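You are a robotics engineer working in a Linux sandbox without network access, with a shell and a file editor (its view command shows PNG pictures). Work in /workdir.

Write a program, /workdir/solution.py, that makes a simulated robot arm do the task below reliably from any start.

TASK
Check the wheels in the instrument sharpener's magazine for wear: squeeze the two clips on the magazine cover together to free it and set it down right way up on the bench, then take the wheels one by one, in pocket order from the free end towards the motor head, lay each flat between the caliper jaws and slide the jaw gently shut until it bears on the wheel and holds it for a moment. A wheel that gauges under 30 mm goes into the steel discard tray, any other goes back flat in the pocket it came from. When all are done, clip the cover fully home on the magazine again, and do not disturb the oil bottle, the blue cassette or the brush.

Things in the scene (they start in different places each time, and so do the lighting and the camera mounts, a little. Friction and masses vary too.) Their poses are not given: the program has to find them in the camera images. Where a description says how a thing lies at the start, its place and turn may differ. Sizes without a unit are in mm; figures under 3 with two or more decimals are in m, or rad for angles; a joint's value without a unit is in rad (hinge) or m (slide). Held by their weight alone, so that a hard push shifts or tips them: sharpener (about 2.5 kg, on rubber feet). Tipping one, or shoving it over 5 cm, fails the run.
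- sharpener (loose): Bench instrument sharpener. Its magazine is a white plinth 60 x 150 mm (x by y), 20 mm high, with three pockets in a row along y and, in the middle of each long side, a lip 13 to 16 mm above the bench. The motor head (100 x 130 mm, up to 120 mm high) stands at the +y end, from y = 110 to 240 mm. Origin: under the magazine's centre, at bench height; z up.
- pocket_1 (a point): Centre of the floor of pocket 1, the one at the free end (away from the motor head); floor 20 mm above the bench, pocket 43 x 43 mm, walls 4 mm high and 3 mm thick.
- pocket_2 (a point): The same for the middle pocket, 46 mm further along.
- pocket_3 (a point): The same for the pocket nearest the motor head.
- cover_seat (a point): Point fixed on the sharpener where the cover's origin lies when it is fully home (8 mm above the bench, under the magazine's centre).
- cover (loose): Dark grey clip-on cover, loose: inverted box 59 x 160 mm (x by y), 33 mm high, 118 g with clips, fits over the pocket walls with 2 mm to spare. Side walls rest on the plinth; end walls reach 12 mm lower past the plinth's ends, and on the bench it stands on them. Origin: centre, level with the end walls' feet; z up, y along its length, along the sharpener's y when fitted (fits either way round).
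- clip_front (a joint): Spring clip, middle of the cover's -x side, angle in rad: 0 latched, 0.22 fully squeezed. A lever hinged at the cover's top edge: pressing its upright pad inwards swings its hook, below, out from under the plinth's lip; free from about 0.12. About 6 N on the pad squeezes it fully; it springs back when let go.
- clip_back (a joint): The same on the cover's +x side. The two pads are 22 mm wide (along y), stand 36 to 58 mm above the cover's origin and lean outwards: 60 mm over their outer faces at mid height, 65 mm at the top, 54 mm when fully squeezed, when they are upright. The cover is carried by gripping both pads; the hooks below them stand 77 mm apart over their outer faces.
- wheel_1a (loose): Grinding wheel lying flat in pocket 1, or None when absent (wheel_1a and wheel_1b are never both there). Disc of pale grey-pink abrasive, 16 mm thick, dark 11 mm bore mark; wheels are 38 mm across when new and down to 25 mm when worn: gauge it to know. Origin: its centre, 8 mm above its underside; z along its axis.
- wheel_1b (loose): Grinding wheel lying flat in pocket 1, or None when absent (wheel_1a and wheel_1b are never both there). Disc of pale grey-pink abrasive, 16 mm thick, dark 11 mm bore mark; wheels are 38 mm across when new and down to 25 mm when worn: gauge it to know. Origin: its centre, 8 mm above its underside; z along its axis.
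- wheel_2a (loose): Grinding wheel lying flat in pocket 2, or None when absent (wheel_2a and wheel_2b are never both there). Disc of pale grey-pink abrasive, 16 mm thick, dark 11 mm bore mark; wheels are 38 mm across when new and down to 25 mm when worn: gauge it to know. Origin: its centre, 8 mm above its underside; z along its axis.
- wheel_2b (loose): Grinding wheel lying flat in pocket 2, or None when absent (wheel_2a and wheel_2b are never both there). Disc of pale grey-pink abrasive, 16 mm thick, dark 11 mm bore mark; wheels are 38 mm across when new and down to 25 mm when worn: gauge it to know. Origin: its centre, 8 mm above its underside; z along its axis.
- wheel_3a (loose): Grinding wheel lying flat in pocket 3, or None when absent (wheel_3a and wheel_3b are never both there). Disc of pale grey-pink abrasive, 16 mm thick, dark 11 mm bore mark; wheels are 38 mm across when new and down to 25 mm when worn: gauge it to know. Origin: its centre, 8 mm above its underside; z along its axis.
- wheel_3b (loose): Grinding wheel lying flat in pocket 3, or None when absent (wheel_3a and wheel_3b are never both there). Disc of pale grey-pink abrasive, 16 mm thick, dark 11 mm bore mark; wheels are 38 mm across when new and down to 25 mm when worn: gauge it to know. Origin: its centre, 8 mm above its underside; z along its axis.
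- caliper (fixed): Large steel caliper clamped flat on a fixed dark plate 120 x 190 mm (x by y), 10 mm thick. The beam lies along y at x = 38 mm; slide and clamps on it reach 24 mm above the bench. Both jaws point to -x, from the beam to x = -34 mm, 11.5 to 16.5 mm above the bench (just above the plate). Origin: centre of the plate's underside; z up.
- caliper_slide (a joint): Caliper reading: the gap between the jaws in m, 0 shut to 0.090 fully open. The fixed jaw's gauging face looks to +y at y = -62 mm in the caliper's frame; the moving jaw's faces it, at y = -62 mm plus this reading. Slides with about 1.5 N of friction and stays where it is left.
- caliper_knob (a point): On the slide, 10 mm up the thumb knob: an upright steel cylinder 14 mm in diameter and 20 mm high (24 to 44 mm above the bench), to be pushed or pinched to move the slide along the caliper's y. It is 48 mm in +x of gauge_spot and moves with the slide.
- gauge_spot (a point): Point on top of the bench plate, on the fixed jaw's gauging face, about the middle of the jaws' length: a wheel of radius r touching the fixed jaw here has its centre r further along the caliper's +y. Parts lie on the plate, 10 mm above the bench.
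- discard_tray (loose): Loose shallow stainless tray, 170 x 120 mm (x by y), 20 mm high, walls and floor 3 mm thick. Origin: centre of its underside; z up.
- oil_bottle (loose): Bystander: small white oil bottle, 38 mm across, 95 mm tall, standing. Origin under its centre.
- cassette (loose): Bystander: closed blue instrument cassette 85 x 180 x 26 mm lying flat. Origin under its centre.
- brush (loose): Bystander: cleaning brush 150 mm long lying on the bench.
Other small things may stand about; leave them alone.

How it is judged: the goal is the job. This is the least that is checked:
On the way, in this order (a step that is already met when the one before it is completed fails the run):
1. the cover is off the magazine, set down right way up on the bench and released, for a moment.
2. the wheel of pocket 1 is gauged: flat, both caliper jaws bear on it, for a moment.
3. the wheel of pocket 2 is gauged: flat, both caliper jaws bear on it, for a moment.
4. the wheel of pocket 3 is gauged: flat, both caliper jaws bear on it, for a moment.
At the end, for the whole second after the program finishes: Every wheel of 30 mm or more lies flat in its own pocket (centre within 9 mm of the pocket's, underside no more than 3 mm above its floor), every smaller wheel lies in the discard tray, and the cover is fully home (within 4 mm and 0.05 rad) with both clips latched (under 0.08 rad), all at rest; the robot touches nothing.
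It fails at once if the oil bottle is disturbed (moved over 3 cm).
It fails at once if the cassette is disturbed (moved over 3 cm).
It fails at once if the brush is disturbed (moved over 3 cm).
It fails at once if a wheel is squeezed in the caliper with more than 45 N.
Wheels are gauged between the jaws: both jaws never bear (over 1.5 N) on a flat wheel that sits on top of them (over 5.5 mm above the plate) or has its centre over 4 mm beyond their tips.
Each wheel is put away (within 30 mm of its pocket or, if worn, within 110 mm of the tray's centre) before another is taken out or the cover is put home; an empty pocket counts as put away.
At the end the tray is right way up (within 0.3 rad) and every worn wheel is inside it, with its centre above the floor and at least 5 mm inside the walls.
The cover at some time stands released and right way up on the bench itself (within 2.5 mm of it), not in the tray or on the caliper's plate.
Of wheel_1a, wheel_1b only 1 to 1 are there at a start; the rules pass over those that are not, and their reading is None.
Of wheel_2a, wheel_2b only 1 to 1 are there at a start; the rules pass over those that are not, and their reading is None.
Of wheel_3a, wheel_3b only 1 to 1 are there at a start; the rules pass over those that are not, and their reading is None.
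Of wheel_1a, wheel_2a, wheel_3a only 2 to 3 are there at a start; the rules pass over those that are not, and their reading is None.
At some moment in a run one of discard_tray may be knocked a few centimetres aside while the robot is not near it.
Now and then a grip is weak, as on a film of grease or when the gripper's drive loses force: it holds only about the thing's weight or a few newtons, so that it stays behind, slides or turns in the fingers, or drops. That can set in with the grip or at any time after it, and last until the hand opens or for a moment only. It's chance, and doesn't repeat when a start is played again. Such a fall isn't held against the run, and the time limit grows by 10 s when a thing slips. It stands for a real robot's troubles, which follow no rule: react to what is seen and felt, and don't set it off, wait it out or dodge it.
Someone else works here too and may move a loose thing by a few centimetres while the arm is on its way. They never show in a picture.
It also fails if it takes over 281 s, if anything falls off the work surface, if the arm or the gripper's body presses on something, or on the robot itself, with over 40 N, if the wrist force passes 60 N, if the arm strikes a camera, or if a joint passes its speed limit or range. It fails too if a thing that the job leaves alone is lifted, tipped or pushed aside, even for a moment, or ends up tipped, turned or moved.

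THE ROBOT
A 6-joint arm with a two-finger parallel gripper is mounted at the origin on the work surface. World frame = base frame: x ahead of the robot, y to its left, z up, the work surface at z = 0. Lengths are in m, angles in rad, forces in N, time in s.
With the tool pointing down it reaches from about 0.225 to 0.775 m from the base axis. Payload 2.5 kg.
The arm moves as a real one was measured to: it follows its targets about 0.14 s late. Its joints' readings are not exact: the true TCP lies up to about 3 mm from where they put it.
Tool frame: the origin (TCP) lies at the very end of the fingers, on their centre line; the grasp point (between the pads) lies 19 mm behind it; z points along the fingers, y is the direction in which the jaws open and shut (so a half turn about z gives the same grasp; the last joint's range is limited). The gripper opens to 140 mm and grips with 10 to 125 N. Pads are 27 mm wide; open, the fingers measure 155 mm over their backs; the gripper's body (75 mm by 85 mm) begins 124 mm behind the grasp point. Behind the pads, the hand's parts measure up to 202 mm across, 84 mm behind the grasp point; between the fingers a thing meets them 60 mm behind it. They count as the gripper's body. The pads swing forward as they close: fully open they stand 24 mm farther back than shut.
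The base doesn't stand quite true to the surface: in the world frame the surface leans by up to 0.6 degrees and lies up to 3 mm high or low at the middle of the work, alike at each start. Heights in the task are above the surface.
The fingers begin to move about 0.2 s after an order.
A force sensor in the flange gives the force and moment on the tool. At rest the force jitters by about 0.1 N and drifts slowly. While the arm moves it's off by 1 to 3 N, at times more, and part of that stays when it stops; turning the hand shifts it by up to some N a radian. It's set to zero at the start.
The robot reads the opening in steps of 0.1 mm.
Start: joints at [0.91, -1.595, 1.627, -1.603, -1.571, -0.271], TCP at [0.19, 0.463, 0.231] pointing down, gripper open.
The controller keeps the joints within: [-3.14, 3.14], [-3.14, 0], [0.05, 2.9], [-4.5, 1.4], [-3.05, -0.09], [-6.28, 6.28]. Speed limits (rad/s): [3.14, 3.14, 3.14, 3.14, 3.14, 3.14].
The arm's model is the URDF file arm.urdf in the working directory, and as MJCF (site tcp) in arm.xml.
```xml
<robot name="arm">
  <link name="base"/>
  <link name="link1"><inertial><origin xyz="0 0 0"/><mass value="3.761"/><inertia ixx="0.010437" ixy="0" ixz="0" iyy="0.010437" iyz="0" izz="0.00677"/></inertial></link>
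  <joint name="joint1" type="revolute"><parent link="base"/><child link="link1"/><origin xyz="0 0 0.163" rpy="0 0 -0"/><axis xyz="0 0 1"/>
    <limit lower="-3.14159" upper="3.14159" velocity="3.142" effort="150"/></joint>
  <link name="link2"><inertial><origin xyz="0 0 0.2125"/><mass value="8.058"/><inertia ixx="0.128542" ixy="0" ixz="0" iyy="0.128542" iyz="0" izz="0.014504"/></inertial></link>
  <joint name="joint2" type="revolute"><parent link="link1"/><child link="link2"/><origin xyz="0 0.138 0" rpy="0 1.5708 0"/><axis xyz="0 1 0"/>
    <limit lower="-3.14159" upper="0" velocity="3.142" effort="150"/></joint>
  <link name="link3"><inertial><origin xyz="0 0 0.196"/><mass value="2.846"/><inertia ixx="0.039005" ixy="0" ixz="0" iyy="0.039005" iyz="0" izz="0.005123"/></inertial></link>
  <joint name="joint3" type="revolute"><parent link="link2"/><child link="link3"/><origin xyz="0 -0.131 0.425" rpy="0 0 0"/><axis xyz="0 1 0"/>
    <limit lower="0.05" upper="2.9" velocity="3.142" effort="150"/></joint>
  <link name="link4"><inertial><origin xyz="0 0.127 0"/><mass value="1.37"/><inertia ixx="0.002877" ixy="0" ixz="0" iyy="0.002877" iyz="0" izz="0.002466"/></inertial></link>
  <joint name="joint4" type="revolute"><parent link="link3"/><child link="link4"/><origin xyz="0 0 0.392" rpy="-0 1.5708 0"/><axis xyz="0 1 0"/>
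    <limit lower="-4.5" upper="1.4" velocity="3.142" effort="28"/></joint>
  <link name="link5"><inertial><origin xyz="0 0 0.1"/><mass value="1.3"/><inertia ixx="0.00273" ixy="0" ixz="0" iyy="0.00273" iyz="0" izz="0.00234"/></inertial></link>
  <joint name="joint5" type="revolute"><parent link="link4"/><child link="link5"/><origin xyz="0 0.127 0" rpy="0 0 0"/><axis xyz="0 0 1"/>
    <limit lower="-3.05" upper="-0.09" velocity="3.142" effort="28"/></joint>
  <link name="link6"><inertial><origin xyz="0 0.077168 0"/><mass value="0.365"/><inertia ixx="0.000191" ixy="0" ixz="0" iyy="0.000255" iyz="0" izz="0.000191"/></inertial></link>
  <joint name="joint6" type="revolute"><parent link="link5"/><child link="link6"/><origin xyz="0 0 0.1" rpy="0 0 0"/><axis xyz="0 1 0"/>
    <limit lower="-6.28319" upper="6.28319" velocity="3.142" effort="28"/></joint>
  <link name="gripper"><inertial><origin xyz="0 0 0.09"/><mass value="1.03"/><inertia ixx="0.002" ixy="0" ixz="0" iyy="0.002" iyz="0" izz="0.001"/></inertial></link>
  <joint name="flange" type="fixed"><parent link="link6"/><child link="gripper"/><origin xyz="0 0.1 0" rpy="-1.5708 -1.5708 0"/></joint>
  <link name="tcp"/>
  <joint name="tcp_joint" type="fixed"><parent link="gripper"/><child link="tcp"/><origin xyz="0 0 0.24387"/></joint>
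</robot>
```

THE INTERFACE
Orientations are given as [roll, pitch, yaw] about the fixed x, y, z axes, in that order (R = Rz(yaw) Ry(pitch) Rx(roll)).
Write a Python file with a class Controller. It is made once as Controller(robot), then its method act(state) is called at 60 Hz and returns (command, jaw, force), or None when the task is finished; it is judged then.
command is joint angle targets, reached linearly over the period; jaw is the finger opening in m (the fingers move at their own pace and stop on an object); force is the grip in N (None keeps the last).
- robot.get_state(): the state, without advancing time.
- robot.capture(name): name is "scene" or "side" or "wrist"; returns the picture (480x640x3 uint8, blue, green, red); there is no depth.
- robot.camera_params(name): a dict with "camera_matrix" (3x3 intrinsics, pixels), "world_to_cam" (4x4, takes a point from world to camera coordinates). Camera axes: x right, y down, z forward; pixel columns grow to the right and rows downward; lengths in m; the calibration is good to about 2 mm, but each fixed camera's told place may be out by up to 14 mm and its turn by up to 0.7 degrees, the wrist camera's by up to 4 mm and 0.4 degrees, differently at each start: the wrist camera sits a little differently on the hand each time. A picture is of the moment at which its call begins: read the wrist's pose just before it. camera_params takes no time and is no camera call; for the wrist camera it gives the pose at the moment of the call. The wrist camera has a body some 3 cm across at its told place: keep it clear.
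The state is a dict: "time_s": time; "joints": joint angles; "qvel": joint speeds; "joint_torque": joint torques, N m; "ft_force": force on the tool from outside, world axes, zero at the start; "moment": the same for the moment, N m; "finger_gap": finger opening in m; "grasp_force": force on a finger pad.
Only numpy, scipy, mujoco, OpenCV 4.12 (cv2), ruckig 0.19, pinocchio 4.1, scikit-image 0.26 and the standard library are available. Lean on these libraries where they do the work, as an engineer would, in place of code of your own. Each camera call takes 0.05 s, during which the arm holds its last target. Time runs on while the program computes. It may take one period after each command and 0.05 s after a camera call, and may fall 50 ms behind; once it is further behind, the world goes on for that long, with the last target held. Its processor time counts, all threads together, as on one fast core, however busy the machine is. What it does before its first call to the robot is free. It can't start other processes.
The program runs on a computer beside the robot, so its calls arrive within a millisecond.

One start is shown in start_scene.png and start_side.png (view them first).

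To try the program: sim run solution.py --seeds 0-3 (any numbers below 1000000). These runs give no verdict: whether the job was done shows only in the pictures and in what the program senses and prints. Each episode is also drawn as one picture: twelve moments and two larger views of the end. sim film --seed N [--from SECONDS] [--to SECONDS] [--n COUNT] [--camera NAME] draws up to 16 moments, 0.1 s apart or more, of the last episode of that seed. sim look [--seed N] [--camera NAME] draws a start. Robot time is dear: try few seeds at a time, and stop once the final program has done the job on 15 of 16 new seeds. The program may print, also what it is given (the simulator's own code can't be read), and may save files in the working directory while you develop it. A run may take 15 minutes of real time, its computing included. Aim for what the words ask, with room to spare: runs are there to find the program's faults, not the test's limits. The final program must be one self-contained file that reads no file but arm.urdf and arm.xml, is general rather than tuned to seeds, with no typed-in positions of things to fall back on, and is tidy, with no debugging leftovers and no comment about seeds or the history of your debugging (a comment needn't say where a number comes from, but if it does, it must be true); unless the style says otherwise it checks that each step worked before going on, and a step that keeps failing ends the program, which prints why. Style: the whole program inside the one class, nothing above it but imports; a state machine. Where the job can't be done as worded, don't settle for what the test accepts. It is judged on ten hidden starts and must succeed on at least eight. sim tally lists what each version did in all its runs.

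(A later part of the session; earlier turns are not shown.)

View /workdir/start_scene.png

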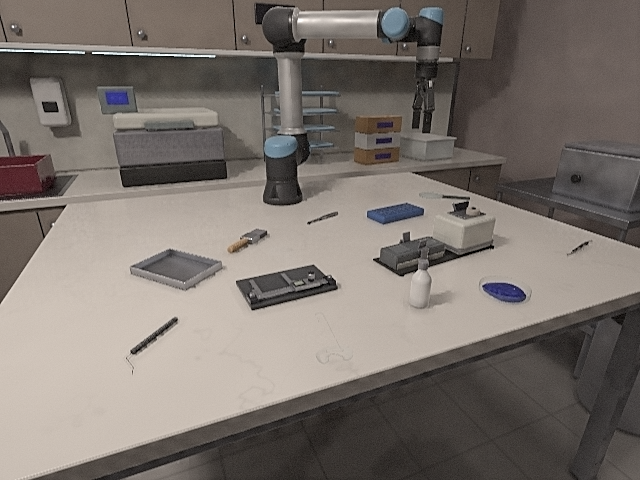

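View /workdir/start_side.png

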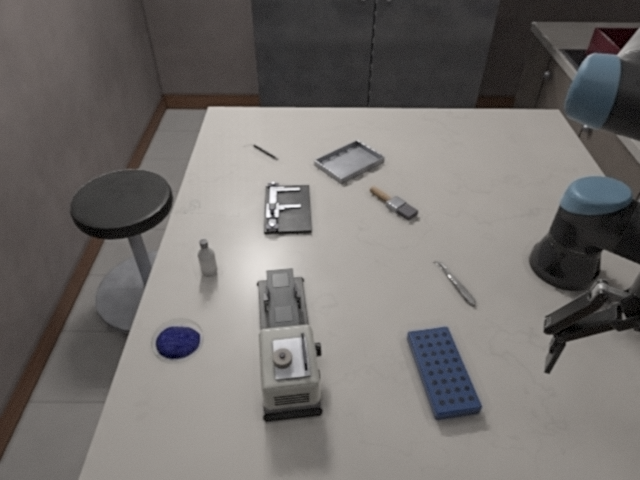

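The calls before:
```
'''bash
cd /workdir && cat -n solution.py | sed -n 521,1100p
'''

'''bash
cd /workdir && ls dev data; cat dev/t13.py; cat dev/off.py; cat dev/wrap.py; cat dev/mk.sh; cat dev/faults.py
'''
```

```text
   521	        return self.shifted(self.sharpener, (0, self.POCKETS[index], self.POCKET_FLOOR))
   522	
   523	    def knob(self, reading):
   524	        return self.over(self.caliper, (self.KNOB_X, self.KNOB_SHUT_Y + reading, self.KNOB_Z), self.ALONG)
   525	
   526	    def in_pocket(self, wheel, index):
   527	        play = min(self.POCKET_HALF - self.readings[index] / 2 + 0.001, 0.006)
   528	        return np.abs(self.local(self.pocket(index), wheel[:3])[:2]).max() < play
   529	
   530	    def in_tray(self, wheel):
   531	        return np.all(np.abs(self.local(self.tray, wheel[:3])[:2]) < (0.076, 0.051))
   532	
   533	    def seat(self):
   534	        return self.shifted(self.sharpener, (0, 0, self.SEAT))
   535	
   536	    def askew(self, pose, expected, tolerance):
   537	        """Whether a pose is higher, lower or more tilted than expected, by more than a picture may be wrong."""
   538	        return abs(self.local(expected, pose[:3])[2]) > tolerance or np.abs(pose[3:5] - expected[3:5]).max() > 0.05
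   539	
   540	    def full_pockets(self):
   541	        """The pockets that hold a wheel other than the current one."""
   542	        stock = range(len(self.POCKETS)) if self.stock is None else self.stock
   543	        return [self.pocket(i) for i in stock if i != self.index and not (i in self.put_away and self.is_worn(i))]
   544	
   545	    def on_bench(self, point, yaw, height=0.0):
   546	        """A pose above the given point, parallel to the bench, whose plane is that of the fixed caliper."""
   547	        frame = self.matrix(self.caliper)
   548	        z = frame[2, 3] - (point[:2] - frame[:2, 3]) @ frame[:2, 2] / frame[2, 2]
   549	        return np.r_[point[:2], z + height, self.over(self.caliper, (0, 0, 0), yaw - self.caliper[5])[3:], 0]
   550	
   551	    def viewpoint(self, pose, back=0.045, side=0.0):
   552	        """A hand pose from which the camera sees the surroundings of a thing."""
   553	        reach = np.clip(np.linalg.norm(pose[:2]) - back, 0.27, 0.70)
   554	        return self.over(np.r_[0, 0, 0, 0, 0, np.arctan2(pose[1], pose[0])], (reach, side, 0.16), 0)
   555	
   556	    def boxes(self, with_wheel=True):
   557	        """The known things as (pose, (x0, x1, y0, y1, top)) in mm."""
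   558	        s = self.caliper[6] * 1000
   559	        things = [(self.caliper, box) for box in (
   560	            (-60, 60, -95, 95, 10), (-34, 47, -80, -62, 16.5), (29, 47, -95, 95, 16.5), (23, 53, -95, -80, 28),
   561	            (23, 53, 80, 95, 28), (-34, 29, s - 62, s - 45, 16.5), (23, 53, s - 64, s - 7, 27),
   562	            (31, 45, s - 27, s - 13, 44))]
   563	        things += [(self.sharpener, box) for box in (
   564	            (-53, 53, -85, 245, 8), (-34, 34, -75, 75, 24), self.MOTOR_HEAD)]
   565	        things += [(self.tray, box) for box in (
   566	            (-85, 85, -60, 60, 3), (-85, 85, -60, -55, 20), (-85, 85, 55, 60, 20), (-85, -80, -60, 60, 20),
   567	            (80, 85, -60, 60, 20))]
   568	        if self.load != "cover":
   569	            things += [(self.cover, (-30, 30, -80, 80, 33)), (self.cover, (-39, 39, -16, 16, 58))]
   570	        wheels = self.full_pockets()
   571	        if with_wheel and self.wheel is not None and self.load != "wheel":
   572	            wheels.append(self.wheel)
   573	        return things + [(wheel, (-19, 19, -19, 19, 16)) for wheel in wheels]
   574	
   575	    def inside(self, pose, box, xy, margin=0.0):
   576	        turned = (xy[..., 0] - pose[0] + 1j * (xy[..., 1] - pose[1])) * np.exp(-1j * pose[5])
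   577	        x0, x1, y0, y1 = np.array(box[:4]) / 1000 + margin * np.array([-1, 1, -1, 1])
   578	        return (x0 < turned.real) & (turned.real < x1) & (y0 < turned.imag) & (turned.imag < y1)
   579	
   580	    def relief(self, xy, with_wheel=True):
   581	        """Height of the highest known thing at each point."""
   582	        top = np.full(xy.shape[:-1], self.on_bench(xy.reshape(-1, 2).mean(axis=0), 0)[2])
   583	        for pose, box in self.boxes(with_wheel):
   584	            top = np.where(self.inside(pose, box, xy), np.maximum(top, pose[2] + box[4] / 1000), top)
   585	        return top
   586	
   587	    def cluttered(self, xy):
   588	        cells = (xy - self.MAP_CENTRE + self.MAP_HALF) / self.MAP_CELL
   589	        return ndimage.map_coordinates(self.clutter, np.moveaxis(cells, -1, 0), order=0, cval=True)
   590	
   591	    def map_bench(self):
   592	        """Mark where the bench shows edges or was not seen; away from the known things that is clutter."""
   593	        grid = self.grid(self.MAP_CENTRE, self.MAP_HALF, self.MAP_CELL)
   594	        self.edges, nearest = np.ones(grid.shape[:2], bool), np.full(grid.shape[:2], np.inf)
   595	        for view in self.overview:
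   596	            shade = cv2.GaussianBlur(np.log(view.image.astype(np.float32) + 20), (0, 0), 1.0)
   597	            slope = cv2.dilate(np.hypot(*np.gradient(shade, axis=(0, 1))).max(axis=2), np.ones((3, 3)))
   598	            slope, clear = self.rectify(view, slope, grid, 0.0)
   599	            distance = np.where(clear, np.linalg.norm(grid - view.camera[:2, 3], axis=2), np.inf)
   600	            self.edges = np.where(distance < nearest, slope > 0.022, self.edges)
   601	            nearest = np.minimum(nearest, distance)
   602	        self.edges = ndimage.binary_opening(self.edges, np.ones((2, 2)))
   603	        self.clutter = self.edges.copy()
   604	        for pose, box in self.boxes():
   605	            self.clutter &= ~self.inside(pose, box, grid, 0.025 if pose is self.caliper else 0.04)
   606	
   607	    def room(self):
   608	        """The map's grid, and how far each of its points is from anything on the bench."""
   609	        grid = self.grid(self.MAP_CENTRE, self.MAP_HALF, self.MAP_CELL)
   610	        taken = self.edges.copy()
   611	        for pose, box in self.boxes():
   612	            taken |= self.inside(pose, box, grid, 0.05 if pose is self.tray else 0.0)
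   613	        return grid, (ndimage.distance_transform_edt(~taken) * self.MAP_CELL).astype(np.float32)
   614	
   615	    def open_ground(self, lean):
   616	        """A hand pose on bare bench nearby, leaning away from its camera and from anything tall."""
   617	        grid, room = self.room()
   618	        reach = np.linalg.norm(grid, axis=2)
   619	        merit = np.minimum(room, 0.07) - 0.08 * np.linalg.norm(grid - self.target[:2], axis=2)
   620	        merit[(reach < 0.36) | (reach > 0.66)] = -np.inf
   621	        point = grid[np.unravel_index(merit.argmax(), merit.shape)]
   622	        options = []
   623	        for yaw in np.arange(-1.5 * np.pi, 0.5 * np.pi, np.pi / 8):
   624	            goal = np.r_[self.on_bench(point, 0)[:3], 0, -lean, yaw]
   625	            if 0.32 < np.linalg.norm(self.raised(goal, 0.34)[:2]) < 0.68:
   626	                xy, heights = self.hand_points([goal], 0.06, 0.015)
   627	                top = np.maximum(self.relief(xy), self.UNKNOWN_HEIGHT * self.cluttered(xy))
   628	                options.append((np.max(top - heights) + 0.002 * abs(yaw - self.target[5]), goal))
   629	        return min(options, key=lambda option: option[0])[1]
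   630	
   631	    def free_spot(self):
   632	        """A place for the held cover with room around it, near the magazine and on a low route from it."""
   633	        grid, room = self.room()
   634	        reach = np.linalg.norm(grid, axis=2)
   635	        distance = np.linalg.norm(grid - self.sharpener[:2], axis=2)
   636	        options = []
   637	        for turn in np.radians([0, -15, 15, -30, 30, -50, 50, -70, 70, 90]):
   638	            yaw = self.sharpener[5] + turn
   639	            outline = self.inside(np.r_[0, 0, 0, 0, 0, yaw], (-46, 46, -80, 80), self.grid((0, 0), 0.096, self.MAP_CELL))
   640	            margin = cv2.erode(room, outline.astype(np.uint8))
   641	            merit = np.minimum(margin, 0.028) - 0.08 * distance - 0.005 * abs(turn)
   642	            merit[(margin < 0.012) | (reach < 0.33) | (reach > 0.70)] = -np.inf
   643	            cell = np.unravel_index(merit.argmax(), merit.shape)
   644	            spot = self.on_bench(grid[cell], yaw)
   645	            goal = self.over(spot, (0, 0, self.hang), self.ACROSS)
   646	            xy, heights = self.hand_points([goal], self.COVER_OPENING, 0.005)
   647	            if np.isfinite(merit[cell]) and np.max(self.relief(xy) - heights) < goal[2] + 0.005:
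   648	                options.append((merit[cell] - 0.2 * self.route(goal, self.jaw)[0], spot))
   649	        return max(options, key=lambda option: option[0])[1] if options else None
   650	
   651	    def clearing_height(self, start, goal, opening):
   652	        """The lowest TCP height at which the hand and its load pass safely from start to goal."""
   653	        count = 2 + int(np.linalg.norm(goal[:2] - start[:2]) / 0.02 + abs(goal[5] - start[5]) / 0.15)
   654	        xy, heights = self.hand_points(np.linspace(start, goal, count), opening, 0.008)
   655	        top = np.maximum(self.relief(xy), np.where(self.cluttered(xy), self.UNKNOWN_HEIGHT, self.LEAST_HEIGHT))
   656	        return np.max(top - heights) + 0.010
   657	
   658	    def route(self, goal, opening):
   659	        """The height to cross at, and a waypoint if a detour lets a load stay lower, where a drop does less harm."""
   660	        level, way = self.clearing_height(self.target, goal, opening), (goal - self.target)[:2]
   661	        options = [(level, level, [])]
   662	        if self.load and level > self.hang + 0.07 and np.linalg.norm(way) > 0.05:
   663	            for offset in (-0.09, -0.045, 0.045, 0.09):
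   664	                via = (self.target + goal) / 2 + np.r_[-way[1], way[0], 0, 0, 0, 0] * offset / np.linalg.norm(way)
   665	                if 0.3 < np.linalg.norm(via[:2]) < 0.73:
   666	                    level = max(self.clearing_height(self.target, via, opening), self.clearing_height(via, goal, opening))
   667	                    options.append((level + 0.01 + 0.1 * abs(offset), level, [via]))
   668	        return min(options, key=lambda option: option[0])[1:]
   669	
   670	    def hand_points(self, poses, opening, margin, inner=0.0):
   671	        """Points on the underside of the hand and its load at each hand pose, with their heights over the TCP."""
   672	        parts = [(0.0135, inner, opening / 2 + 0.008, 0.0), (0.02, 0.0, opening / 2 + 0.045, 0.06)]
   673	        if np.abs(np.array(poses)[:, 3:5]).max() > 0.1:
   674	            parts += [(0.02, 0.0, 0.09, 0.10), (0.043, 0.0, 0.06, 0.143), (0.043, 0.0, 0.043, 0.2)]
   675	        if self.load:
   676	            parts.append((0.08, 0.0, 0.046, -self.hang) if self.load == "cover" else (0.02, 0.0, 0.02, -self.hang))
   677	        points = np.array([(x, side * y, z) for half, near, far, z in parts for side in (-1, 1)
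   678	                           for x in np.linspace(-half - margin, half + margin, int((half + margin) / 0.0025) + 2)
   679	                           for y in np.linspace(near, far + margin, int((far + margin - near) / 0.005) + 2)])
   680	        placed = np.array([self.place(pose, points) - (0, 0, pose[2]) for pose in poses])
   681	        return placed[..., :2], placed[..., 2]
   682	
   683	    def plan_wheel_grasp(self, opening, yaw=None):
   684	        """The hand pose that reaches deepest down the wheel's rim without touching its surroundings."""
   685	        yaws = [yaw] if yaw is not None else self.wheel[5] + self.ACROSS + np.radians(np.arange(-90, 90, 15))
   686	        options = []
   687	        for yaw in yaws:
   688	            grasp = self.over(self.wheel, (0, 0, self.WHEEL_HANG), yaw - self.wheel[5])
   689	            xy, heights = self.hand_points([grasp], opening, 0.0015, inner=(self.diameter or 0.025) / 2)
   690	            grasp[2] = max(grasp[2], np.max(self.relief(xy, with_wheel=False) - heights) + 0.002)
   691	            crowding = np.mean(self.cluttered(xy) * np.where(heights > 0.03, 0.1, 1.0))
   692	            options.append((grasp[2] + 0.05 * crowding + 0.004 * abs(yaw - self.wheel[5] - self.ACROSS), grasp))
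   693	        return min(options, key=lambda option: option[0])[1]
   694	
   695	    # ---------------------------------------------------------------- looking for particular things
   696	
   697	    def read_caliper(self, view):
   698	        """Update the caliper's reading from a picture; returns whether that worked."""
   699	        frame = self.fit(self.models["frame"], [view], self.caliper, (0.002, 0.002, 0.001, 0, 0, 0.005, 0), (4, 2))
   700	        fits = [self.fit(self.models["slide"], [view], np.r_[frame.pose[:6], reading], (0,) * 6 + (0.004,), (5, 2))
   701	                for reading in np.arange(0.002, 0.091, 0.005)]
   702	        best = max(fits, key=lambda fit: fit.quality)
   703	        good = frame.quality > 0.6 and best.quality > 0.6
   704	        if good:
   705	            self.caliper[6] = best.pose[6]
   706	        return good
   707	
   708	    def wheel_between_jaws(self, view, clearance):
   709	        seen = self.wheel_near(view, self.wheel, 0.02)
   710	        if seen is None:
   711	            return False
   712	        self.wheel = seen
   713	        x, y, _ = self.local(self.caliper, seen[:3]) - (self.GAUGE_X, self.FIXED_FACE, 0)
   714	        return abs(x) < 0.009 and min(y, self.caliper[6] - y) > self.diameter / 2 + clearance
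   715	
   716	    def cover_fit(self, model, view, level):
   717	        """Set a level fit of the cover against tilted and lifted ones; the result says if it lies askew."""
   718	        guesses = [(1, self.shifted(level.pose, (0, 0, rise)) + [0, 0, 0, tip, 0, 0, 0])
   719	                   for rise, tip in ((0, 0), (-0.007, 0), (0.007, 0), (0, -0.12), (0, 0.12))]
   720	        free = self.best_fit(model, [view], guesses, (0.003, 0.003, 0.004, 0.05, 0.02, 0.01, 0))
   721	        askew = free.quality > level.quality + 0.03 and self.askew(free.pose, level.pose, 0.004)
   722	        return SimpleNamespace(pose=free.pose if askew else level.pose, quality=max(free.quality, level.quality), askew=askew)
   723	
   724	    def cover_in_hand(self, view):
   725	        guess = np.r_[self.over(self.target, (0, 0, -self.hang), -self.ACROSS), 0]
   726	        level = self.fit(self.models["held"], [view], guess, (0.002, 0.002, 0, 0, 0, 0.003, 0))
   727	        return self.cover_fit(self.models["held"], view, level)
   728	
   729	    def follow(self, name, model, view):
   730	        """Take note if a loose thing in sight has been moved; returns whether it has."""
   731	        pose = getattr(self, name)
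   732	        if not self.sample(view.clear, self.project(view, pose[None, None, :3]), cv2.INTER_NEAREST).any():
   733	            return False
   734	        fit = self.track(self.models[model], view, pose)
   735	        moved = fit.quality > 0.65 and np.linalg.norm(fit.pose[:2] - pose[:2]) > 0.002
   736	        if moved:
   737	            setattr(self, name, fit.pose)
< truncated lines 218-343 >
...d_to_cam"]))
   864	        grey = cv2.cvtColor(image, cv2.COLOR_BGR2GRAY).astype(np.float32)
   865	        view.grey = cv2.GaussianBlur(grey, (0, 0), 0.7) * float(160 / np.percentile(grey, 75))
   866	        view.clear = np.zeros(grey.shape, np.uint8)
   867	        view.clear[3:-22, 3:-3] = 1
   868	        hand, y = self.hand_pose(state["joints"]), state["finger_gap"] / 2
   869	        tip = 0.1 - np.sqrt(0.1 ** 2 - (y - 0.005) ** 2)
   870	        pad = [(y, tip), (y + 0.008, tip), (y + 0.011, tip + 0.066), (y, tip + 0.066)]
   871	        links = [(y + 0.002, tip + 0.064), (y + 0.036, tip + 0.07), (0.07, 0.15), (0.006, 0.15), (y - 0.001, tip + 0.075)]
   872	        for side, (outline, half) in itertools.product((-1, 1), ((pad, 0.0135), (links, 0.018))):
   873	            corners = self.place(hand, [(x, side * a, b) for a, b in outline for x in (-half, half)])
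   874	            hull = cv2.convexHull(self.project(view, corners).round().astype(np.int32))
   875	            cv2.fillConvexPoly(view.clear, hull, 0)
   876	            cv2.polylines(view.clear, [hull], True, 0, 7)
   877	        return view
   878	
   879	    def project(self, view, points, mount=None):
   880	        camera = view.camera @ self.matrix(self.mount if mount is None else mount)
   881	        rays = (points - camera[:3, 3]) @ camera[:3, :3] @ view.lens.T
   882	        return rays[..., :2] / rays[..., 2:]
   883	
   884	    @staticmethod
   885	    def sample(picture, pixels, mode=cv2.INTER_LINEAR):
   886	        return cv2.remap(picture, pixels.astype(np.float32), None, mode)
   887	
   888	    @staticmethod
   889	    def grid(centre, half, cell):
   890	        counts = np.round(np.broadcast_to(half, 2) / cell)
   891	        return np.stack(np.meshgrid(*(c + cell * np.arange(-n, n + 1) for c, n in zip(centre, counts)), indexing="ij"), -1)
   892	
   893	    def rectify(self, view, picture, grid, z):
   894	        """A picture and its mask resampled on a level grid."""
   895	        pixels = self.project(view, np.dstack([grid, np.full(grid.shape[:2], z)]))
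   896	        return self.sample(picture, pixels), self.sample(view.clear, pixels, cv2.INTER_NEAREST)
   897	
   898	    def slopes(self, views, grid, z):
   899	        """Direction of the brightness slope on a level grid, of length near 1 at any distinct edge."""
   900	        total, seen = 0, 0
   901	        for view in views:
   902	            grey, clear = self.rectify(view, view.grey, grid, z)
   903	            slope = np.array(np.gradient(cv2.GaussianBlur(np.log(grey + 20), (0, 0), 0.8)))
   904	            clear = cv2.erode(clear, np.ones((3, 3)))
   905	            total, seen = total + clear * slope / (np.linalg.norm(slope, axis=0) + 0.03), seen + clear
   906	        return (total / np.maximum(seen, 1)).astype(np.float32)
   907	
   908	    def search(self, model, views, centre, half, z, yaws, cell=0.003, count=4, avoid=()):
   909	        """The level poses in a window at which the pictures' edges line up best with the model's, as (score, pose)."""
   910	        xy = (model[:, 0] + 1j * model[:, 1]) / cell
   911	        border = int(np.abs(xy).max()) + 2
   912	        grid = self.grid(centre, np.add(half, border * cell), cell)
   913	        slopes = {level: self.slopes(views, grid, z + level) for level in np.unique(model[:, 2])}
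   914	        grid = grid[border:-border, border:-border]
   915	        best, best_yaw, responses = np.zeros(grid.shape[:2], np.float32), np.zeros(grid.shape[:2]), {}
   916	        for yaw in yaws:
   917	            score = np.zeros_like(best)
   918	            sectors = np.round((np.arctan2(model[:, 5], model[:, 4]) + yaw) * 12 / np.pi) % 24
   919	            for point, key in zip(xy * np.exp(1j * yaw), zip(model[:, 2], sectors, model[:, 6])):
   920	                if key not in responses:
   921	                    (gx, gy), sign = slopes[key[0]], float(key[2])
   922	                    c, s = float(np.cos(key[1] * np.pi / 12)), float(np.sin(key[1] * np.pi / 12))
   923	                    along = (c * gx + s * gy) * sign if sign else np.abs(c * gx + s * gy)
   924	                    responses[key] = np.maximum(along - np.abs(c * gy - s * gx), 0)
   925	                i, j = border + round(point.real), border + round(point.imag)
   926	                score += responses[key][i:i + best.shape[0], j:j + best.shape[1]]
   927	            best_yaw[score > best] = yaw
   928	            best = np.maximum(best, score)
   929	        for pose in avoid:
   930	            best[np.linalg.norm(grid - pose[:2], axis=2) < 0.10] = 0
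   931	        found = []
   932	        for _ in range(count):
   933	            i, j = np.unravel_index(best.argmax(), best.shape)
   934	            found.append((best[i, j] / len(model), np.array([*grid[i, j], z, 0, 0, best_yaw[i, j], 0])))
   935	            cv2.circle(best, (int(j), int(i)), round(0.012 / cell), -1, -1)
   936	        return found
   937	
   938	    def match_edges(self, model, view, pose, mount, reach):
   939	        """For each visible model point, the best edge within reach (pixels) along its normal."""
   940	        points = model[:, :3] + np.outer(model[:, 7], (0, pose[6], 0))
   941	        facing = np.sum((self.local(pose, view.camera[:3, 3])[:2] - points[:, :2]) * model[:, 4:6], axis=1) > 0
   942	        points[facing, 2] = model[facing, 3]
   943	        outward = np.c_[model[:, 4:6], np.zeros(len(model))]
   944	        pixels, ahead, aside = (self.project(view, self.place(pose, points + 0.001 * shift), mount)
   945	                                for shift in (0, outward, np.cross(outward, (0, 0, 1))))
   946	        tangent = (aside - pixels) / np.linalg.norm(aside - pixels, axis=1, keepdims=True)
   947	        normal = tangent[:, ::-1] * (1, -1)
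   948	        normal *= np.sign(np.sum(normal * (ahead - pixels), axis=1, keepdims=True))
   949	        steps = np.arange(-reach - 1, reach + 1.01, 0.5)
   950	        rays = pixels[:, None] + steps[:, None] * normal[:, None]
   951	        visible = self.sample(view.clear, rays[:, np.abs(steps) <= 3], cv2.INTER_NEAREST).all(axis=1)
   952	        clear = self.sample(view.clear, rays[:, 2:-2], cv2.INTER_NEAREST) > 0
   953	        profile = np.mean([self.sample(view.grey, rays + k * tangent[:, None]) for k in (-1.5, 0, 1.5)], axis=0)
   954	        slope, steps = profile[:, 2:] - profile[:, :-2], steps[2:-2]
   955	        slope = np.where(model[:, 6:7] == 0, np.abs(slope), slope * model[:, 6:7])
   956	        before, here, after = slope[:, :-2], slope[:, 1:-1], slope[:, 2:]
   957	        peaks = clear & (here >= before) & (here > after) & (here > 2.0)
   958	        merit = peaks * np.sqrt(np.abs(here)) * np.exp(-0.5 * (steps / reach) ** 2)
   959	        best = np.arange(len(model)), merit.argmax(axis=1)
   960	        bend = np.minimum(before[best] - 2 * here[best] + after[best], -1e-6)
   961	        pixels = pixels + normal * (steps[best[1]] + 0.25 * (before[best] - after[best]) / bend)[:, None]
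   962	        hit = visible & (merit[best] > 0)
   963	        return SimpleNamespace(view=view, hit=hit, visible=visible, normal=normal[hit], pixels=pixels[hit],
   964	                               points=points[hit] - np.outer(model[hit, 7], (0, pose[6], 0)))
   965	
   966	    def fit(self, model, views, guess, spread=FLAT, reaches=(6, 3, 2), with_mount=False):
   967	        """Refine a pose whose components may stray by about spread, and perhaps the camera's mount too.
   968	
   969	        The quality is the share of visible model points that lie on an edge, in the worse of the model's x and y.
   970	        """
   971	        start = np.r_[guess, self.mount]
   972	        spread = np.r_[spread, np.repeat((0.003, 0.005), 3) * with_mount]
   973	        free = np.eye(len(start))[spread > 0] * spread
   974	
   975	        def misses(change):
   976	            pose, mount = np.split(start + change @ free, [7])
   977	            return np.concatenate([np.sum(m.normal * (self.project(m.view, self.place(
   978	                pose, m.points + np.outer(model[m.hit, 7], (0, pose[6], 0))), mount) - m.pixels), axis=1) for m in matches])
   979	
   980	        def cost(change):
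   981	            scale, miss = reach / 4, misses(change)
   982	            return np.r_[np.sign(miss) * np.sqrt(np.log1p((miss / scale) ** 2)) * scale / 0.6, change]
   983	
   984	        change = np.zeros(len(free))
   985	        for reach in reaches:
   986	            matches = [self.match_edges(model, view, *np.split(start + change @ free, [7]), reach) for view in views]
   987	            change = least_squares(cost, change, max_nfev=10, xtol=1e-3, ftol=1e-3).x
   988	        faces_x = np.tile(np.abs(model[:, 4]) > np.abs(model[:, 5]), len(views))
   989	        visible, good = np.concatenate([m.visible for m in matches]), np.concatenate([m.hit for m in matches])
   990	        good[good] = np.abs(misses(change)) < 1.0
   991	        quality = min(good[part].sum() / max(visible[part].sum(), 0.4 * part.sum() / len(views))
   992	                      for part in (faces_x, ~faces_x))
   993	        pose, mount = np.split(start + change @ free, [7])
   994	        return SimpleNamespace(pose=pose, mount=mount, quality=quality)
   995	
   996	    def best_fit(self, model, views, guesses, spread):
   997	        """Refine each (score, pose); the best is the one with the greatest score times quality."""
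   998	        fits = [(score, self.fit(model, views, guess, spread)) for score, guess in guesses]
   999	        return max(fits, key=lambda entry: entry[0] * entry[1].quality)[1]
  1000	
  1001	    def track(self, model, view, pose, spread=FLAT, span=0.06):
  1002	        """Fit a thing where it was last seen and, if that is not convincing, look around for it."""
  1003	        fit = self.fit(model, [view], pose, spread)
  1004	        if fit.quality > 0.8:
  1005	            return fit
  1006	        guesses = self.search(model, [view], pose, span, pose[2], pose[5] + np.arange(-0.6, 0.61, 0.04), cell=0.002)
  1007	        other = self.best_fit(model, [view], [(score, np.r_[g[:3], pose[3:5], g[5:]]) for score, g in guesses], spread)
  1008	        return other if other.quality > fit.quality + 0.03 else fit
  1009	
  1010	    # ---------------------------------------------------------------- poses
  1011	
  1012	    @staticmethod
  1013	    def matrix(pose):
  1014	        frame = np.eye(4)
  1015	        frame[:3, :3], frame[:3, 3] = Rotation.from_euler("xyz", pose[3:6]).as_matrix(), pose[:3]
  1016	        return frame
  1017	
  1018	    @staticmethod
  1019	    def vector(frame):
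  1020	        """A frame as a hand pose, its yaw in the range that keeps the last joint away from its limits."""
  1021	        roll, pitch, yaw = Rotation.from_matrix(frame[:3, :3]).as_euler("xyz")
  1022	        return np.r_[frame[:3, 3], roll, pitch, (yaw + 1.5 * np.pi) % (2 * np.pi) - 1.5 * np.pi]
  1023	
  1024	    def place(self, pose, points):
  1025	        frame = self.matrix(pose)
  1026	        return np.asarray(points) @ frame[:3, :3].T + frame[:3, 3]
  1027	
  1028	    def local(self, pose, points):
  1029	        frame = self.matrix(pose)
  1030	        return (points - frame[:3, 3]) @ frame[:3, :3]
  1031	
  1032	    def shifted(self, pose, point):
  1033	        return np.r_[self.place(pose, point), pose[3:6], 0]
  1034	
  1035	    def over(self, pose, point, turn):
  1036	        """The hand pose at a point of a thing, turned about the thing's z."""
  1037	        return self.vector(self.matrix(pose) @ self.matrix(np.r_[point, 0, 0, turn]))
  1038	
  1039	    def raised(self, pose, height):
  1040	        return self.shifted(pose, (0, 0, height))[:6]
  1041	
  1042	    def carrying(self, held, wanted):
  1043	        """The hand pose that brings a held thing from its present pose to the wanted one."""
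  1044	        return self.vector(self.matrix(wanted) @ np.linalg.inv(self.matrix(held)) @ self.matrix(self.target))
  1045	
  1046	    # ---------------------------------------------------------------- moving
  1047	
  1048	    def hand_frame(self, joints):
  1049	        self.arm_data.qpos[:] = joints
  1050	        mujoco.mj_kinematics(self.arm, self.arm_data)
  1051	        site, frame = self.arm_data.site("tcp"), np.eye(4)
  1052	        frame[:3, :3], frame[:3, 3] = site.xmat.reshape(3, 3) * (1, -1, -1), site.xpos
  1053	        return frame
  1054	
  1055	    def hand_pose(self, joints):
  1056	        return self.vector(self.hand_frame(joints))
  1057	
  1058	    def solve_joints(self):
  1059	        wanted, jacobian = self.matrix(self.target), np.zeros((6, 6))
  1060	        for _ in range(2):
  1061	            frame = self.hand_frame(self.joints)
  1062	            mujoco.mj_comPos(self.arm, self.arm_data)
  1063	            mujoco.mj_jacSite(self.arm, self.arm_data, jacobian[:3], jacobian[3:], self.arm.site("tcp").id)
  1064	            error = np.r_[wanted[:3, 3] - frame[:3, 3], Rotation.from_matrix(wanted[:3, :3] @ frame[:3, :3].T).as_rotvec()]
  1065	            self.joints = self.joints + np.linalg.solve(jacobian, error)
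  1066	
  1067	    def sense(self, state):
  1068	        """Take in the robot's state, and note where the hand was if the fingers have closed through their load."""
  1069	        self.state = state
  1070	        self.tcp = self.hand_frame(state["joints"])[:3, 3]
  1071	        if self.load and self.lost_at is None and state["finger_gap"] < self.jaw + 0.003:
  1072	            self.lost_at = self.tcp
  1073	
  1074	    def check_load(self):
  1075	        if self.lost_at is not None:
  1076	            load, pose = self.load, getattr(self, self.load)
  1077	            setattr(self, load, np.r_[self.lost_at[:2], pose[2:]])
  1078	            self.load, self.lost_at, self.hang = None, None, 0.0
  1079	            raise self.Setback(f"the {load} slipped out of the fingers", f"find_{load}")
  1080	
  1081	    def wait(self, seconds):
  1082	        for _ in range(round(seconds / self.PERIOD)):
  1083	            yield
  1084	
  1085	    def settle(self):
  1086	        yield from self.wait(0.2)
  1087	        for _ in range(round(0.3 / self.PERIOD)):
  1088	            if np.abs(self.state["qvel"]).max() < 0.003:
  1089	                break
  1090	            yield
  1091	        self.check_load()
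  1092	
  1093	    def move(self, goal, speed=0.35, stop=None):
  1094	        """Move the target in a straight line; returns whether stop() cut that short."""
  1095	        plan, path = ruckig.InputParameter(6), ruckig.Trajectory(6)
  1096	        plan.current_position, plan.target_position = list(self.target), list(goal)
  1097	        plan.max_velocity = [speed] * 3 + [0.6, 0.6, 1.7]
  1098	        plan.max_acceleration = [1.0] * 3 + [2.0, 2.0, 5.0]
  1099	        plan.max_jerk = [8.0] * 3 + [15.0, 15.0, 35.0]
  1100	        plan.synchronization = ruckig.Synchronization.Phase
```

```text
data:
e0.pkl
l0.pkl
r0.pkl
r0.txt
r1.pkl
r1.txt
r2.pkl
r2.txt
r3.pkl
r3.txt
r4.pkl
r4.txt
r5.pkl
r5.txt
r6.pkl
r6.txt
r7.pkl
r7.txt
r8.pkl
r8.txt
r9.pkl
r9.txt
s0.pkl
s1.pkl
s2.pkl
s3.pkl

dev:
core.py
exp1.py
faults.py
mk.sh
mont.py
off.py
p0.py
p1.py
pics.py
rim.py
run.py
run1.py
show.py
t0.py
t1.py
t10.py
t11.py
t12.py
t13.py
t2.py
t3.py
t4.py
t5.py
t6.py
t7.py
t8.py
t9.py
v0.py
wrap.py
from off import *
for k in (0,2,3,4,5,8,9):
    P=run(k)['pics']; R=[]
    for i,p in enumerate(P):
        if p['tag'] not in('grip_wheel','gauge','return_wheel') or (k,i) in((4,30),): continue
        c,v=at(k,i)
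        if c.load or c.wheel is None: continue
        r=[]
        for u in (v,c.by_warmth(v)):
            sc,g=c.search(c.models['bore'],[u],c.wheel,.02,c.wheel[2],[0],cell=.0012,count=1)[0]; r.append((sc,c.fit(c.models['bore'],[u],g,(.003,.003,0,0,0,0,0),(4,3)).pose))
        b,f=c.colour(v,r[0][1],2.5),c.colour(v,r[0][1],9)
        R.append([r[0][0],r[1][0],1000*np.linalg.norm(r[0][1]-r[1][1]),b.mean()/f.mean(),c.tint(f).sum()-c.tint(b).sum()])
    R=np.array(R); print(k,len(R),R.min(0).round(3),R.max(0).round(3))
for k in (5,8,9,6,7):
    for i,p in enumerate(run(k)['pics']):
        if p['tag'] in('find_wheel','check_magazine','check_tray'):
            c,v=at(k,i); t=time.time()
            if p['tag']=='check_magazine': print(k,i,'mag',[c.wheel_near(v,c.pocket(j),.012) is not None for j in range(3)]); continue
            ce,h=v.camera[:2,3],.8*v.camera[2,3]; flat=c.wheels(v,ce,h,.008,60); print(k,i,[f[:2].round(3).tolist() for f in flat],'%.2f'%(time.time()-t))
import sys,pickle,cv2,numpy as np,time,copy; sys.path.insert(0,'dev'); sys.path.insert(0,'.')
from mont import mont
from solution import Controller
np.set_printoptions(precision=4,suppress=True,linewidth=170)
_R={}
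def run(k):
    if k not in _R: _R[k]=pickle.load(open(f'data/r{k}.pkl','rb'))
    return _R[k]
class Fake:
    def __init__(s,st): s.st=st
    def get_state(s): return s.st
def at(k,i):
    R=run(k); p=R['pics'][i]; c=Controller(Fake(p['st']))
    for a,b in p['mem'].items(): setattr(c,a,copy.deepcopy(b))
    c.edges,c.clutter=R['edges'],R['clutter']
    return c,c.make_view(p['im'],p['params'],p['st'])
def view(c,k,i):
    p=run(k)['pics'][i]; return c.make_view(p['im'],p['params'],p['st'])


_Base = Controller
import os as _os, pickle as _pk, time as _time
class Controller(_Base):
    FAULTS = None
    def __init__(self, robot):
        self.pics=[]; self.log=[]; self.name=''; self.wall=0; self.t0=_time.time()
        np.set_printoptions(precision=4,suppress=True,linewidth=170)
        super().__init__(robot)
        for n in 'survey calibrate open_caliper grip_cover park_cover fit_cover check_cover find_cover grip_wheel lay_wheel gauge return_wheel discard_wheel check_tray check_magazine find_wheel topple_wheel'.split():
            if hasattr(self,n): setattr(self,n,self.traced(n,getattr(self,n)))
    def traced(self,n,f):
        def g():
            self.name=n; self.say('>>',n,self.index)
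            return (yield from f())
        return g
    def say(self,*a): self.log.append(('say','%.1f '%self.state['time_s']+' '.join(str(x) for x in a)))
    def make_view(self,image,params,state):
        import copy
        self.pics.append(dict(im=image,params=params,st=state,tag=self.name,cam='wrist',mem={k:copy.deepcopy(getattr(self,k)) for k in 'mount caliper sharpener cover tray wheel index stock wheel_tint diameter readings put_away load hang target jaw'.split()}))
        self.say('  pic',len(self.pics)-1)
        return super().make_view(image,params,state)
    def look(self):
        t=_time.time(); v=super().look(); self.wall+=_time.time()-t; return v
    def fit(self,model,views,guess,*a,**k):
        r=super().fit(model,views,guess,*a,**k)
        n=[k for k,m in self.models.items() if m is model]; n=n[0] if n else '?'
        if (n!='slide' or r.quality>.6) and (n!='bore' or r.quality>.6): self.say('    fit',n,'%.2f'%r.quality,r.pose,'d',(r.pose-guess)[:3]*1000, r.mount if k.get('with_mount') else '')
        return r
    def touch(self,goal,speed,force=5.):
        r=yield from super().touch(goal,speed,force); self.say('  touch',r,'left %.2f'%(1000*np.linalg.norm(goal[:3]-self.tcp)),self.tcp,'gf %.1f'%self.state['grasp_force']); return r
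    def release(self,o):
        self.say('  release gap %.1f gf %.2f'%(self.state['finger_gap']*1000,self.state['grasp_force'])); yield from super().release(o)
    def check(self,good,reason,state):
        if not good: self.say('!!',reason)
        super().check(good,reason,state)
    def dump(self):
        k=0
        while True:
            try: _os.close(_os.open(f'data/r{k}.pkl',_os.O_CREAT|_os.O_EXCL)); break
            except FileExistsError: k+=1
        _pk.dump(dict(pics=self.pics,log=[l for l in self.log if l[0]!='say'],edges=self.edges,clutter=self.clutter),open(f'data/r{k}.pkl','wb'))
        open(f'data/r{k}.txt','w').write('\n'.join(l[1] for l in self.log if l[0]=='say')+'\n')
        print('saved',k,'pics',len(self.pics),'wall in looks %.0f total %.0f'%(self.wall,_time.time()-self.t0))
    def act(self,st):
        try: r=super().act(st)
        except Exception:
            import traceback; traceback.print_exc(file=__import__('sys').stdout); r=None
        self.log.append((self.name,st,self.tcp,self.target.copy(),self.jaw))
        if r is not None and st['time_s']>278 : print('TIME'); r=None
        if r is None: self.dump()
        elif self.FAULTS: r=self.FAULTS(r)
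        return r
#!/bin/bash
cat solution.py dev/wrap.py > dev/run.py
if [ -n "$1" ]; then sed "s/@PW@/$1/;s/@PC@/$2/" dev/faults.py >> dev/run.py; fi
    PW, PC = @PW@, @PC@
    f_load=None; f_at=None; f_until=-1; f_n=None
    def FAULTS(self, r):
        t=self.state['time_s']
        if self.f_n is None: self.f_n=Counter(); self.rng=np.random.default_rng()
        if self.load!=self.f_load:
            self.f_load=self.load; self.f_at=None; key=(self.load,self.index,self.index in self.readings)
            if self.load and self.f_n[key]<1 and self.rng.random()<(self.PW if self.load=='wheel' else self.PC):
                self.f_n[key]+=1; self.f_at=t+(self.rng.uniform(.7,2.0) if self.load=='wheel' else self.rng.uniform(1.6,2.7))
        if self.f_at and t>=self.f_at:
            self.f_at=None; self.f_until=t+.3; self.f_gap=self.state['finger_gap']+(.004 if self.load=='wheel' else .014); print('%.1f INJECT'%t,self.load,self.tcp); self.say('INJECT',self.tcp)
        return (r[0],self.f_gap,r[2]) if t<self.f_until else r
```

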